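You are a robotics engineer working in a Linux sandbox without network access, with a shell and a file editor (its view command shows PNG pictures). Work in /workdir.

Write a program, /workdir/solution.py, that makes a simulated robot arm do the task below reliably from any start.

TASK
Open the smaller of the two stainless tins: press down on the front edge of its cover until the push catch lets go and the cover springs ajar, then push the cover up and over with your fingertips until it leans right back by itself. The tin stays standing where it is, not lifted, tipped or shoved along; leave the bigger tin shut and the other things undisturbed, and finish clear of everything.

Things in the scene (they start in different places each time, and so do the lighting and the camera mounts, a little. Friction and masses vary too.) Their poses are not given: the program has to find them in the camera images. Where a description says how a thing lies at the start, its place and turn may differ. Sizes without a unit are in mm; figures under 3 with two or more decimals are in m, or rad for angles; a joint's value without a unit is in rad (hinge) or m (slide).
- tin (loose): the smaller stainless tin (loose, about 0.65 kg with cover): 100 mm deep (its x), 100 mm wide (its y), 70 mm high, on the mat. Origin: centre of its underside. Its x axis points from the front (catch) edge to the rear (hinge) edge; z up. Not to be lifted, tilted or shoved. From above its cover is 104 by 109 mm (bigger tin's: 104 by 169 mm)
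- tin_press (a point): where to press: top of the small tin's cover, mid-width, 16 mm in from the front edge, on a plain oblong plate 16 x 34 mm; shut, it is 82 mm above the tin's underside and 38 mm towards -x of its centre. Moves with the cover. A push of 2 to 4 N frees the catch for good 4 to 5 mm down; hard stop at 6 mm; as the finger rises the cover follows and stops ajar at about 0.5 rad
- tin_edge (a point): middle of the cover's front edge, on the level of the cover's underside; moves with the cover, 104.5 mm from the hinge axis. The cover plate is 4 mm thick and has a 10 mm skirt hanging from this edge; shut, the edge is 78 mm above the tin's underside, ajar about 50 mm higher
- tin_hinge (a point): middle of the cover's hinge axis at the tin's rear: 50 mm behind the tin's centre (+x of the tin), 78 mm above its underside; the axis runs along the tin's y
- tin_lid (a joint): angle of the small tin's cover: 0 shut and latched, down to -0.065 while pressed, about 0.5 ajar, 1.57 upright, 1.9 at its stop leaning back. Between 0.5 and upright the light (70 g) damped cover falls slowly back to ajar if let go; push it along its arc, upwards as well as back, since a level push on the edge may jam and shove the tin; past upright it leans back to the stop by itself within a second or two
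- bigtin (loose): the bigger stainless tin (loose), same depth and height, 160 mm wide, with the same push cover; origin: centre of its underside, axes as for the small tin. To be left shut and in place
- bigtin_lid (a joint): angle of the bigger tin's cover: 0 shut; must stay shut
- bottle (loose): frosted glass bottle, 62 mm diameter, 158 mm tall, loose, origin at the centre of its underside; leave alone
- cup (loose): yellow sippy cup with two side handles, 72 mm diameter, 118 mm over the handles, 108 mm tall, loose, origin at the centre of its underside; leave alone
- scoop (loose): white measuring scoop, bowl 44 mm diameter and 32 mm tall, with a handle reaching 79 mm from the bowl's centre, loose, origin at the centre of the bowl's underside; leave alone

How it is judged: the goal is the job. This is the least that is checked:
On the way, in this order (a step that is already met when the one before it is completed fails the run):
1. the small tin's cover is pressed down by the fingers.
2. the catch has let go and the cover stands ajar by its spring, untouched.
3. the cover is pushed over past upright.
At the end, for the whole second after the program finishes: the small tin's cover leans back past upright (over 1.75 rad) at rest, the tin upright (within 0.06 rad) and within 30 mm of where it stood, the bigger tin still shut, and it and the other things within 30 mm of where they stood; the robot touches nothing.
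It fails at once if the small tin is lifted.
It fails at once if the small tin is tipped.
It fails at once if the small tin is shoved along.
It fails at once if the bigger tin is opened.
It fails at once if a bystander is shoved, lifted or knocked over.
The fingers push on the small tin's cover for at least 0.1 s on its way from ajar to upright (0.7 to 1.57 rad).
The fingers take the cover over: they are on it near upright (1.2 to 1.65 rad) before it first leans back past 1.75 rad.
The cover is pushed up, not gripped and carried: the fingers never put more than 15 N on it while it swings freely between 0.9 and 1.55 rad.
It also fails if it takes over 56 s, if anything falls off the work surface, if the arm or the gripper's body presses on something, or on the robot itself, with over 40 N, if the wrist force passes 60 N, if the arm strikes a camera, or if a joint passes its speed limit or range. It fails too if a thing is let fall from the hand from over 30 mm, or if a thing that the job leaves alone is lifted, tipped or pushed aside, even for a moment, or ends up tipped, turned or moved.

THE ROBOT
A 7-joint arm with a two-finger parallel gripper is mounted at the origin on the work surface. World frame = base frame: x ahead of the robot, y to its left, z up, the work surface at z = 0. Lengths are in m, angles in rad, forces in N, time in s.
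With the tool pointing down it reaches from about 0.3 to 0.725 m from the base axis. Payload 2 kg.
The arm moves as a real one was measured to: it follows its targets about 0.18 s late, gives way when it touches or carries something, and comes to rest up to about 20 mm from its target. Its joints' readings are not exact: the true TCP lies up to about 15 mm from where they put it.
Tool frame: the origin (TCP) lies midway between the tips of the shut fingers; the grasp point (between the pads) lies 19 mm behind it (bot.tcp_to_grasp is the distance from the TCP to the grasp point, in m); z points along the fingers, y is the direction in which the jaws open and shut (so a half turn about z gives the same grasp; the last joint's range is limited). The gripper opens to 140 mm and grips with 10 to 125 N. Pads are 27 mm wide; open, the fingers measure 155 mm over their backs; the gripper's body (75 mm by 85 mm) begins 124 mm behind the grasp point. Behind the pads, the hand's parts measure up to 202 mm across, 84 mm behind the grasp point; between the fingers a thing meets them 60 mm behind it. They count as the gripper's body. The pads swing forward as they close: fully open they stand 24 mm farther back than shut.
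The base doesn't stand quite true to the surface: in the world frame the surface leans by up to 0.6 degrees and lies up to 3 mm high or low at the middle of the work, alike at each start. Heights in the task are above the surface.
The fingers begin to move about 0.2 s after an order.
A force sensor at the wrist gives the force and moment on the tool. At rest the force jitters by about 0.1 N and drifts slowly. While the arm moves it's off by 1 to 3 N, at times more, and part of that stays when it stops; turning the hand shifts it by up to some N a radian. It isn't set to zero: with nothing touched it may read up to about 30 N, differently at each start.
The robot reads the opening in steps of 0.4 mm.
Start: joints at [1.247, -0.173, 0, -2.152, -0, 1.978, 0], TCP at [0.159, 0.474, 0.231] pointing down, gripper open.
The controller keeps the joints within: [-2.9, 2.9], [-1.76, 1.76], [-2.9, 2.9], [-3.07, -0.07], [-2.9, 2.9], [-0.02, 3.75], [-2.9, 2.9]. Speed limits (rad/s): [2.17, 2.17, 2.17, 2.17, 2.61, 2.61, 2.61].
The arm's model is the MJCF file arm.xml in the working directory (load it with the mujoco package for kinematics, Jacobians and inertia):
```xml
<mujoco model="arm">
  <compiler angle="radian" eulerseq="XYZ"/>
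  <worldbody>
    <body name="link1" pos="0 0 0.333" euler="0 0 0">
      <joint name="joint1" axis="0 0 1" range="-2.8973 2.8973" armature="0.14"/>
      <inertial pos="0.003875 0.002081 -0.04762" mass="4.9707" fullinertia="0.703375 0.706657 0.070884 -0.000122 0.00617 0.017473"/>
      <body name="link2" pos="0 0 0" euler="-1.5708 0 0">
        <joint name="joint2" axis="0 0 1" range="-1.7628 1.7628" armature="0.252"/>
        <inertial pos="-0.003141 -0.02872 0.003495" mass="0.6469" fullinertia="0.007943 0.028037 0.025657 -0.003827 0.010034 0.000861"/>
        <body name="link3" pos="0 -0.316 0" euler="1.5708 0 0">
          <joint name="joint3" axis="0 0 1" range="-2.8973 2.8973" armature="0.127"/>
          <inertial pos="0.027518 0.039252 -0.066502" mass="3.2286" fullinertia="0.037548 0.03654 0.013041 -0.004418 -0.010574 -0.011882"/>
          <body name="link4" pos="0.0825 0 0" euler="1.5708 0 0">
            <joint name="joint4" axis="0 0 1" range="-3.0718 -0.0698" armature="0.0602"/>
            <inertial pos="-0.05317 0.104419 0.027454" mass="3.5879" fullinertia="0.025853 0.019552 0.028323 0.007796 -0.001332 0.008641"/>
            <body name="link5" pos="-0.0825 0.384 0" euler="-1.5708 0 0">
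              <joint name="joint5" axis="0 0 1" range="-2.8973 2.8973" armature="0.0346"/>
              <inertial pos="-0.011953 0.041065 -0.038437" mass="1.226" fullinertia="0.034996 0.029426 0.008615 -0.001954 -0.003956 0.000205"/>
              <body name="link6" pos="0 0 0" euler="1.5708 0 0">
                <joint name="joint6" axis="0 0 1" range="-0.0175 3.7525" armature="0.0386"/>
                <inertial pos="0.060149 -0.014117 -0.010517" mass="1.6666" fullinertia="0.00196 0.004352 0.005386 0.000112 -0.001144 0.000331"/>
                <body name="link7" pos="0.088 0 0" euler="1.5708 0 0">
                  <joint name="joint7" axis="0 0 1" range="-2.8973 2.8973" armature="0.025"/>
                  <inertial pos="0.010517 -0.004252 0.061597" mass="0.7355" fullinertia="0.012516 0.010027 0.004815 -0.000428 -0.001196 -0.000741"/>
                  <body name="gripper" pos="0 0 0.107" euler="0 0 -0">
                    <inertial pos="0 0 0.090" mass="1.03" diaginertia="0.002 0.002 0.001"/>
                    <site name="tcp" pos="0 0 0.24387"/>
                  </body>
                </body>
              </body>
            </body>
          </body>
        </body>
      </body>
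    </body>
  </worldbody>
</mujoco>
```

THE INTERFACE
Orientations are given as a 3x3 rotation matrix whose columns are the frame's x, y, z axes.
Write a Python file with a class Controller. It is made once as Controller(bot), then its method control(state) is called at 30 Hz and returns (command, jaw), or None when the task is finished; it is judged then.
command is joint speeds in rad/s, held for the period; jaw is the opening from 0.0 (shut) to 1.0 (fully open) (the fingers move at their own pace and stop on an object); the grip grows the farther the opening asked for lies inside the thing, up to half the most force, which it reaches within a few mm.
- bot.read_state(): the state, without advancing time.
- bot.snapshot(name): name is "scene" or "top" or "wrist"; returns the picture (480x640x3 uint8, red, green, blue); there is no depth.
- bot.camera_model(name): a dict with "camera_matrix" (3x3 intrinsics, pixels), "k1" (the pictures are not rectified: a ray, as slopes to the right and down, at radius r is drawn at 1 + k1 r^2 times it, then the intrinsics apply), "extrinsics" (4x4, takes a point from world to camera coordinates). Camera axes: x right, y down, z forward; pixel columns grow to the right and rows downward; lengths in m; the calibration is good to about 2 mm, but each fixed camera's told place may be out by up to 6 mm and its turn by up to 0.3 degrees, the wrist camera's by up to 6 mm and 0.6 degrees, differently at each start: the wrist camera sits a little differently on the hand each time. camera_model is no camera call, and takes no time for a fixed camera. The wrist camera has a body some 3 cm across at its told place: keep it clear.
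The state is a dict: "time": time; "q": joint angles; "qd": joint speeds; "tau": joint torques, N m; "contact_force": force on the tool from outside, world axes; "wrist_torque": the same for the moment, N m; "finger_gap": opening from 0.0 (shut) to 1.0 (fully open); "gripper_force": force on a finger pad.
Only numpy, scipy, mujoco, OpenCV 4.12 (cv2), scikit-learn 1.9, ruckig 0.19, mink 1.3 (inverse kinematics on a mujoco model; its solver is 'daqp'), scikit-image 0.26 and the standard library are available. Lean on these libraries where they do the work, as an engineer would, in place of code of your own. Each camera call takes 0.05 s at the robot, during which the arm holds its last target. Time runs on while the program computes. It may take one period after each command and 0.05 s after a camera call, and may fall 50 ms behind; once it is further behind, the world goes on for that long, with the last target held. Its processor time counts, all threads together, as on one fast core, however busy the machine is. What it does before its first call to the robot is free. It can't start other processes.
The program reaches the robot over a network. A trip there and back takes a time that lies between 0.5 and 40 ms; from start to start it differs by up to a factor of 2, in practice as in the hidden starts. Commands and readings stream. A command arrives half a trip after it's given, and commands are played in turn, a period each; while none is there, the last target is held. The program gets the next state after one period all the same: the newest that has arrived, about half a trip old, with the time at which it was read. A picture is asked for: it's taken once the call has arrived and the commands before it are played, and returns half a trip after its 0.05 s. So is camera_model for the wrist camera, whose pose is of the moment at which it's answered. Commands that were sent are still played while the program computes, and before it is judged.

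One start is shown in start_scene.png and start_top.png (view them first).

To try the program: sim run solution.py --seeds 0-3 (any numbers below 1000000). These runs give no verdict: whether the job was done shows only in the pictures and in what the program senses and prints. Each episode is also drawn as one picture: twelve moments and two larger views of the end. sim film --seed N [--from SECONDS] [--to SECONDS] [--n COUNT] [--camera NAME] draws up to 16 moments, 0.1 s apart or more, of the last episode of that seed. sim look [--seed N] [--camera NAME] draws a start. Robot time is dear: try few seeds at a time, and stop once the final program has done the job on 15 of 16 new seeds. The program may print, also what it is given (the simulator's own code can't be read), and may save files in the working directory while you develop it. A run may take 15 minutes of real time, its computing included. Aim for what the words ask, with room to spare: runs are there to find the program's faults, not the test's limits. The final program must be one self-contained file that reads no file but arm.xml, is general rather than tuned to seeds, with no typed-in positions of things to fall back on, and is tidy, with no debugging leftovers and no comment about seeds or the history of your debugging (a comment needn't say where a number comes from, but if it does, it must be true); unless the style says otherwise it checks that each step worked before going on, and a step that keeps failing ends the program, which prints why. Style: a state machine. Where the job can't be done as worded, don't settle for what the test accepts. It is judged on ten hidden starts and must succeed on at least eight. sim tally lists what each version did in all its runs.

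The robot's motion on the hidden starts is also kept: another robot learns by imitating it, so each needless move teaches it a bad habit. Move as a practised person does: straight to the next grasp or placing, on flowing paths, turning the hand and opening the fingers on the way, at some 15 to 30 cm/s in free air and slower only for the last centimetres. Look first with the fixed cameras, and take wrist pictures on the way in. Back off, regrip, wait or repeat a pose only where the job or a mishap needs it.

View /workdir/start_scene.png

View /workdir/start_top.png

```bash
cd /workdir; ls -la; sim --help; nproc; python -V
```

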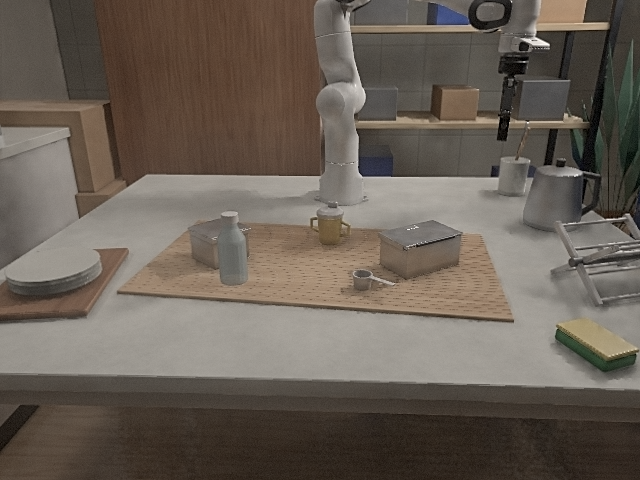

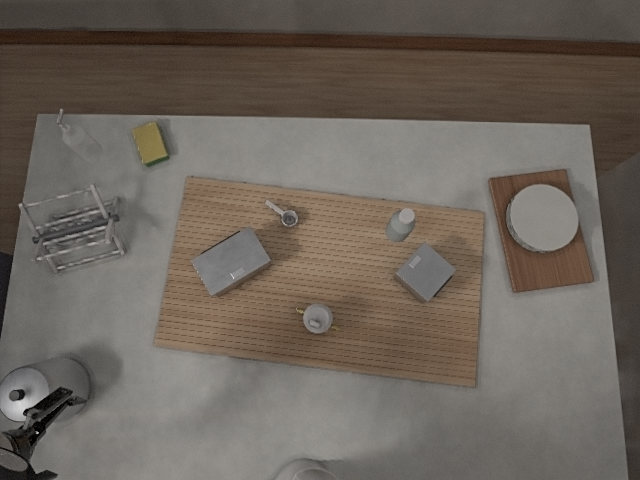

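```text
total 780
drwxr-xr-x  3 agent agent   4096 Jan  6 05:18 .
drwxr-xr-x 23 root  root    4096 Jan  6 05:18 ..
-rw-r--r--  1 agent agent   2534 Jan  1  1970 arm.xml
drwxr-xr-x  2 agent agent   4096 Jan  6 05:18 pics
-rw-r--r--  1 agent agent 408894 Jan  1  1970 start_scene.png
-rw-r--r--  1 agent agent 372386 Jan  1  1970 start_top.png
usage: sim [-h] {run,look,film,tally} ...

positional arguments:
  {run,look,film,tally}

options:
  -h, --help            show this help message and exit
4
Python 3.13.15
```

```bash
cd /workdir; for c in run look film tally; do sim $c --help; done; ls pics; time sim look --seed 1 --camera top; ls -la . pics
```

```text
usage: sim run [-h] [--seeds SEEDS] [--film] program

positional arguments:
  program

options:
  -h, --help     show this help message and exit
  --seeds SEEDS
  --film
usage: sim look [-h] [--seed SEED] [--camera CAMERA]

options:
  -h, --help       show this help message and exit
  --seed SEED
  --camera CAMERA
usage: sim film [-h] [--seed SEED] [--from START] [--to STOP] [--n N]
                [--camera CAMERA]

options:
  -h, --help       show this help message and exit
  --seed SEED
  --from START
  --to STOP
  --n N
  --camera CAMERA
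usage: sim tally [-h] [program]

positional arguments:
  program

options:
  -h, --help  show this help message and exit
picture: /workdir/pics/look_1.png
.:
total 780
drwxr-xr-x  3 agent agent   4096 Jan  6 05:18 .
drwxr-xr-x 23 root  root    4096 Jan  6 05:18 ..
-rw-r--r--  1 agent agent   2534 Jan  1  1970 arm.xml
drwxr-xr-x  2 agent agent   4096 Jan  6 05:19 pics
-rw-r--r--  1 agent agent 408894 Jan  1  1970 start_scene.png
-rw-r--r--  1 agent agent 372386 Jan  1  1970 start_top.png

pics:
total 384
drwxr-xr-x 2 agent agent   4096 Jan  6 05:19 .
drwxr-xr-x 3 agent agent   4096 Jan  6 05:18 ..
-rw-r--r-- 1 agent agent 382300 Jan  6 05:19 look_1.png

real	0m1.733s
user	0m0.026s
sys	0m0.000s
```

```bash
cd /workdir; mkdir -p data; for s in $(seq 0 23); do for c in top scene; do sim look --seed $s --camera $c >/dev/null; cp pics/look_$s.png data/look_${c}_$s.png; done; done
python -c "
import cv2,numpy as np
for k in range(2):
  ims=[cv2.imread(f'data/look_top_{s}.png')[130:430,120:520] for s in range(12*k,12*k+12)]
  cv2.imwrite(f'm{k}.png',np.vstack([np.hstack(ims[i*4:i*4+4]) for i in range(3)]))
print(cv2.imread('data/look_top_0.png').shape)
"
cat > probe.py <<'E'
import numpy as np, cv2, pickle, time
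class Controller:
    def __init__(s,bot):
        s.bot=bot
        d={}
        for n in ['top','scene','wrist']:
            d[n]=(bot.snapshot(n),bot.camera_model(n))
            print(n,d[n][1])
        d['state']=bot.read_state(); print(d['state'], bot.tcp_to_grasp, [a for a in dir(bot) if a[0]!='_'])
        pickle.dump(d,open(f'data/probe_{time.time():.3f}.pkl','wb'))
    def control(s,st): return None
E
sim run probe.py --seeds 0; ls data | grep probe
```

View /workdir/m0.png

View /workdir/m1.png

```text
seed 0: ran (1.46 s)
  peaks (forces smoothed over 0.04 s; joint_speed as a share of its limit): {'wrist_N': 0.04, 'joint_speed': 0.0}
  printed:
    top {'camera_matrix': array([[469.27928366,   0.        , 319.45119237],
           [  0.        , 469.27928366, 243.74102379],
           [  0.        ,   0.        ,   1.        ]]), 'k1': -0.030566229114908458, 'extrinsics': array([[-0.02579328, -0.99966566,  0.00180954, -0.01421443],
           [-0.97927436,  0.02490331, -0.20100137,  0.58524162],
           [ 0.20088911, -0.00695652, -0.97958929,  1.1087569 ],
           [ 0.        ,  0.        ,  0.        ,  1.        ]])}
    scene {'camera_matrix': array([[498.33417409,   0.        , 325.39723463],
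           [  0.        , 498.33417409, 235.52663407],
           [  0.        ,   0.        ,   1.        ]]), 'k1': 0.03411324014105043, 'extrinsics': array([[-0.02376201,  0.99971281,  0.00310957,  0.02635572],
           [ 0.40021371,  0.01236285, -0.91633844, -0.15365736],
           [-0.91611372, -0.02052955, -0.40039254,  1.69614141],
           [ 0.        ,  0.        ,  0.        ,  1.        ]])}
    wrist {'camera_matrix': array([[507.81450854,   0.        , 322.23870072],
           [  0.        , 507.81450854, 249.84051571],
           [  0.        ,   0.        ,   1.        ]]), 'k1': -0.06506889959104195, 'extrinsics': array([[-9.48300873e-01,  3.17372734e-01,  5.32926046e-05,
             1.06735662e-02],
           [ 3.09216381e-01,  9.23892066e-01,  2.25407808e-01,
            -5.13878916e-01],
           [ 7.14890557e-02,  2.13770900e-01, -9.74264501e-01,
             3.46090290e-01],
           [ 0.00000000e+00,  0.00000000e+00,  0.00000000e+00,
             1.00000000e+00]])}
    {'time': 0.1583, 'q': array([ 1.24699970e+00, -1.65764568e-01, -6.32373412e-06, -2.15098668e+00,
           -1.28501681e-06,  1.97842376e+00,  5.22360138e-08]), 'qd': array([ 2.63133066e-04, -3.22802320e-05,  6.23020007e-04,  3.74691352e-04,
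           -3.11799717e-04, -8.86998844e-04,  5.10740843e-04]), 'tau': array([-9.55348270e-02, -2.68984801e+01, -2.61155302e-01,  2.44515143e+01,
            6.39399126e-01,  2.70576573e+00, -1.42142637e-02]), 'contact_force': array([  2.98145411,   6.01802653, -10.0448239 ]), 'wrist_torque': array([ 0.15850293, -0.1918433 , -0.06411454]), 'gripper_force': 0.0, 'finger_gap': 1.0010071428571428} 0.0188 ['PlanningError', 'camera_model', 'read_state', 'snapshot', 'tcp_to_grasp']
1 run
probe_1799212817.216.pkl
cp: cannot stat 'pics/look_0.png': No such file or directory
cp: cannot stat 'pics/look_0.png': No such file or directory
[ WARN:0@0.012] global loadsave.cpp:275 findDecoder imread_('data/look_top_0.png'): can't open/read file: check file path/integrity
Traceback (most recent call last):
  File "<string>", line 4, in <module>
    ims=[cv2.imread(f'data/look_top_{s}.png')[130:430,120:520] for s in range(12*k,12*k+12)]
         ~~~~~~~~~~~~~~~~~~~~~~~~~~~~~~~~~~~~^^^^^^^^^^^^^^^^^
TypeError: 'NoneType' object is not subscriptable
```

```text
The path /workdir/m0.png does not exist. Please provide a valid path.
```

```text
The path /workdir/m1.png does not exist. Please provide a valid path.
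```

```bash
cd /workdir; sim look --seed 0 --camera top; ls pics; for c in top scene; do sim look --seed 24 --camera $c >/dev/null; cp pics/look_24.png data/look_${c}_24.png; done
python -c "
import cv2,numpy as np
for k in range(2):
  ims=[cv2.imread(f'data/look_top_{s}.png')[130:430,120:520] for s in range(12*k+1,12*k+13)]
  cv2.imwrite(f'm{k}.png',np.vstack([np.hstack(ims[i*4:i*4+4]) for i in range(3)]))
import pickle,glob
d=pickle.load(open(glob.glob('data/probe*')[0],'rb'))
cv2.imwrite('w.png',np.hstack([d[n][0][...,::-1] for n in ['top','wrist']]))
"
```

View /workdir/m0.png

View /workdir/m1.png

View /workdir/w.png

```text
picture: /workdir/pics/look_50.png
look_1.png
look_10.png
look_11.png
look_12.png
look_13.png
look_14.png
look_15.png
look_16.png
look_17.png
look_18.png
look_19.png
look_2.png
look_20.png
look_21.png
look_22.png
look_23.png
look_24.png
look_25.png
look_26.png
look_27.png
look_28.png
look_29.png
look_3.png
look_30.png
look_31.png
look_32.png
look_33.png
look_34.png
look_35.png
look_36.png
look_37.png
look_38.png
look_39.png
look_4.png
look_40.png
look_41.png
look_42.png
look_43.png
look_44.png
look_45.png
look_46.png
look_47.png
look_48.png
look_49.png
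look_5.png
look_50.png
look_6.png
look_7.png
look_8.png
look_9.png
```

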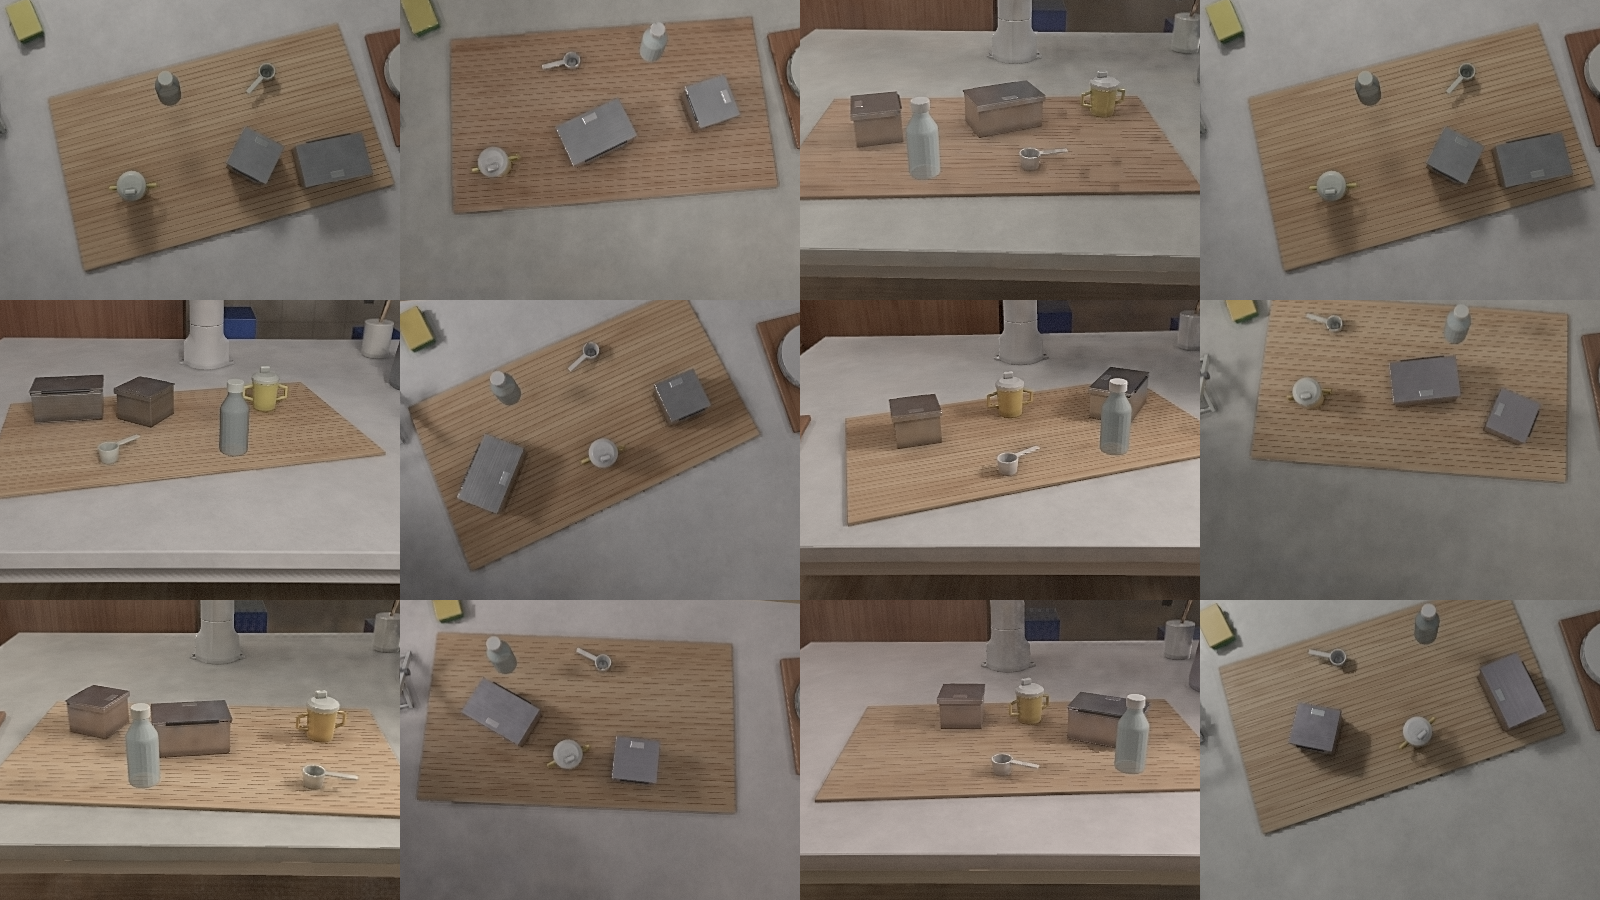

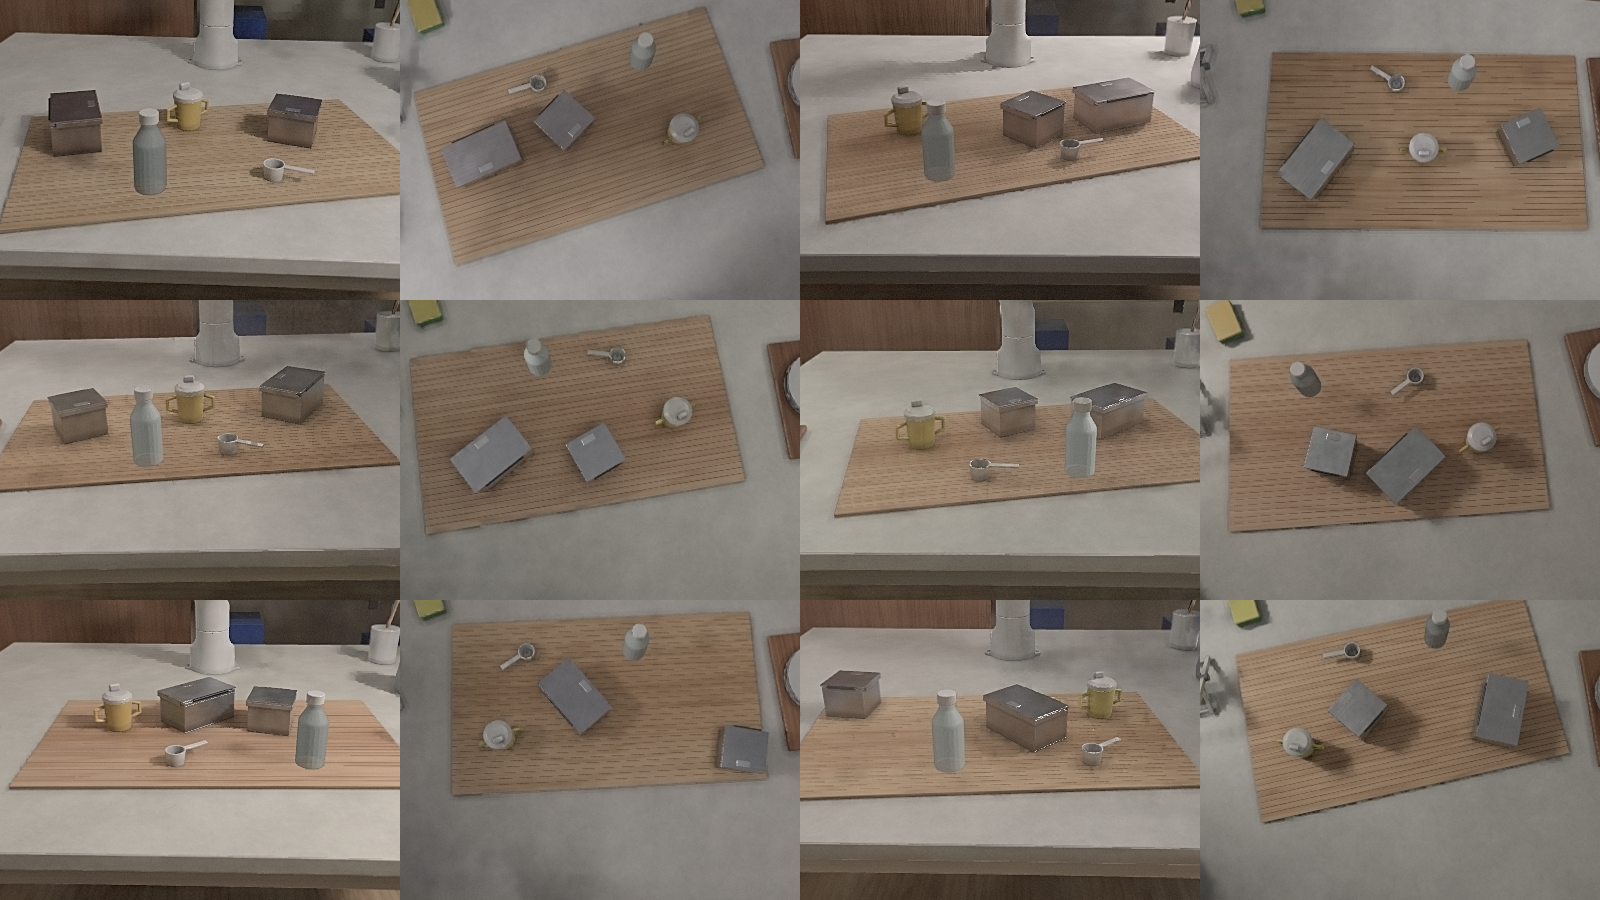

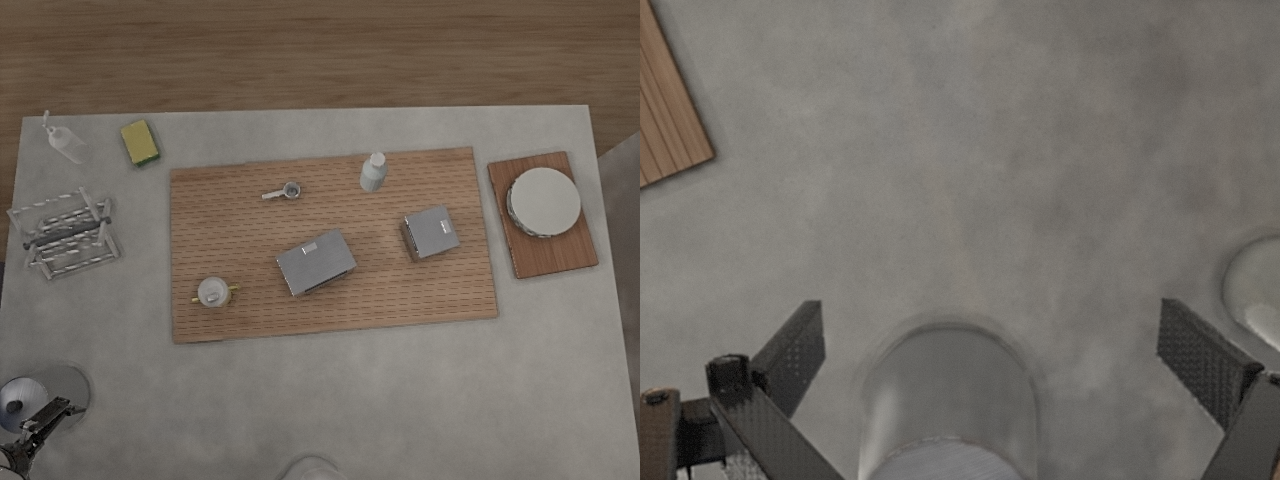

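```bash
cd /workdir; rm data/look_*; for s in $(seq 0 79); do f=$(sim look --seed $s --camera top | cut -d' ' -f2); mv $f data/look_top_$s.png; done; rm pics/look*
cat > z.py <<'E'
import cv2,numpy as np
out=[]
for s in range(40):
    im=cv2.imread(f'data/look_top_{s}.png')
    f=cv2.GaussianBlur(im,(0,0),1).astype(float)
    r=(f[...,2]-f[...,0])/(f[...,2]+f[...,0])
    m=(r<0.08).astype(np.uint8)
    dk=m&(f.sum(2)<480)
    mat=(r>0.12).astype(np.uint8); mat[:125]=0
    n,l,st,c=cv2.connectedComponentsWithStats(mat); k=1+st[1:,4].argmax()
    h=cv2.convexHull(cv2.findNonZero((l==k).astype(np.uint8))); H=np.zeros_like(m); cv2.fillConvexPoly(H,h,1)
    mm=cv2.morphologyEx(m&H,cv2.MORPH_OPEN,np.ones((7,7),np.uint8))
    n,l,st,c=cv2.connectedComponentsWithStats(mm)
    k=np.argsort(-st[1:,4])[1]+1
    x,y=c[k].astype(int)
    out.append(cv2.resize(im[y-40:y+40,x-40:x+40],(200,200),interpolation=cv2.INTER_CUBIC))
cv2.imwrite('m0.png',np.vstack([np.hstack(out[i*8:i*8+8]) for i in range(5)]))
E
python z.py
python -c "
import pickle,glob,mujoco,numpy as np
d=pickle.load(open(glob.glob('data/probe*')[0],'rb'))
m=mujoco.MjModel.from_xml_path('arm.xml');D=mujoco.MjData(m);D.qpos[:]=d['state']['q'];mujoco.mj_forward(m,D)
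T=np.eye(4);T[:3,:3]=D.site_xmat[0].reshape(3,3);T[:3,3]=D.site_xpos[0];print(T)
print((np.linalg.inv(T)@np.linalg.inv(d['wrist'][1]['extrinsics'])).round(4))
for n in ['top','scene']: print(np.linalg.inv(d[n][1]['extrinsics'])[:3,3])
"
```

View /workdir/m0.png

```text
[[ 3.18165129e-01  9.48032828e-01 -2.16977364e-03  1.58940734e-01]
 [ 9.48010935e-01 -3.18172527e-01 -6.44274453e-03  4.73593815e-01]
 [-6.79829568e-03 -7.11248904e-06 -9.99976891e-01  2.27714375e-01]
 [ 0.00000000e+00  0.00000000e+00  0.00000000e+00  1.00000000e+00]]
[[-8.000e-04  9.727e-01  2.320e-01 -7.840e-02]
 [-1.000e+00 -8.000e-04 -2.000e-04  1.030e-02]
 [-0.000e+00 -2.320e-01  9.727e-01 -2.248e-01]
 [ 0.000e+00  0.000e+00  0.000e+00  1.000e+00]]
[ 0.35000829 -0.02107104  1.20378647]
[1.61598047 0.01037251 0.53823827]
```

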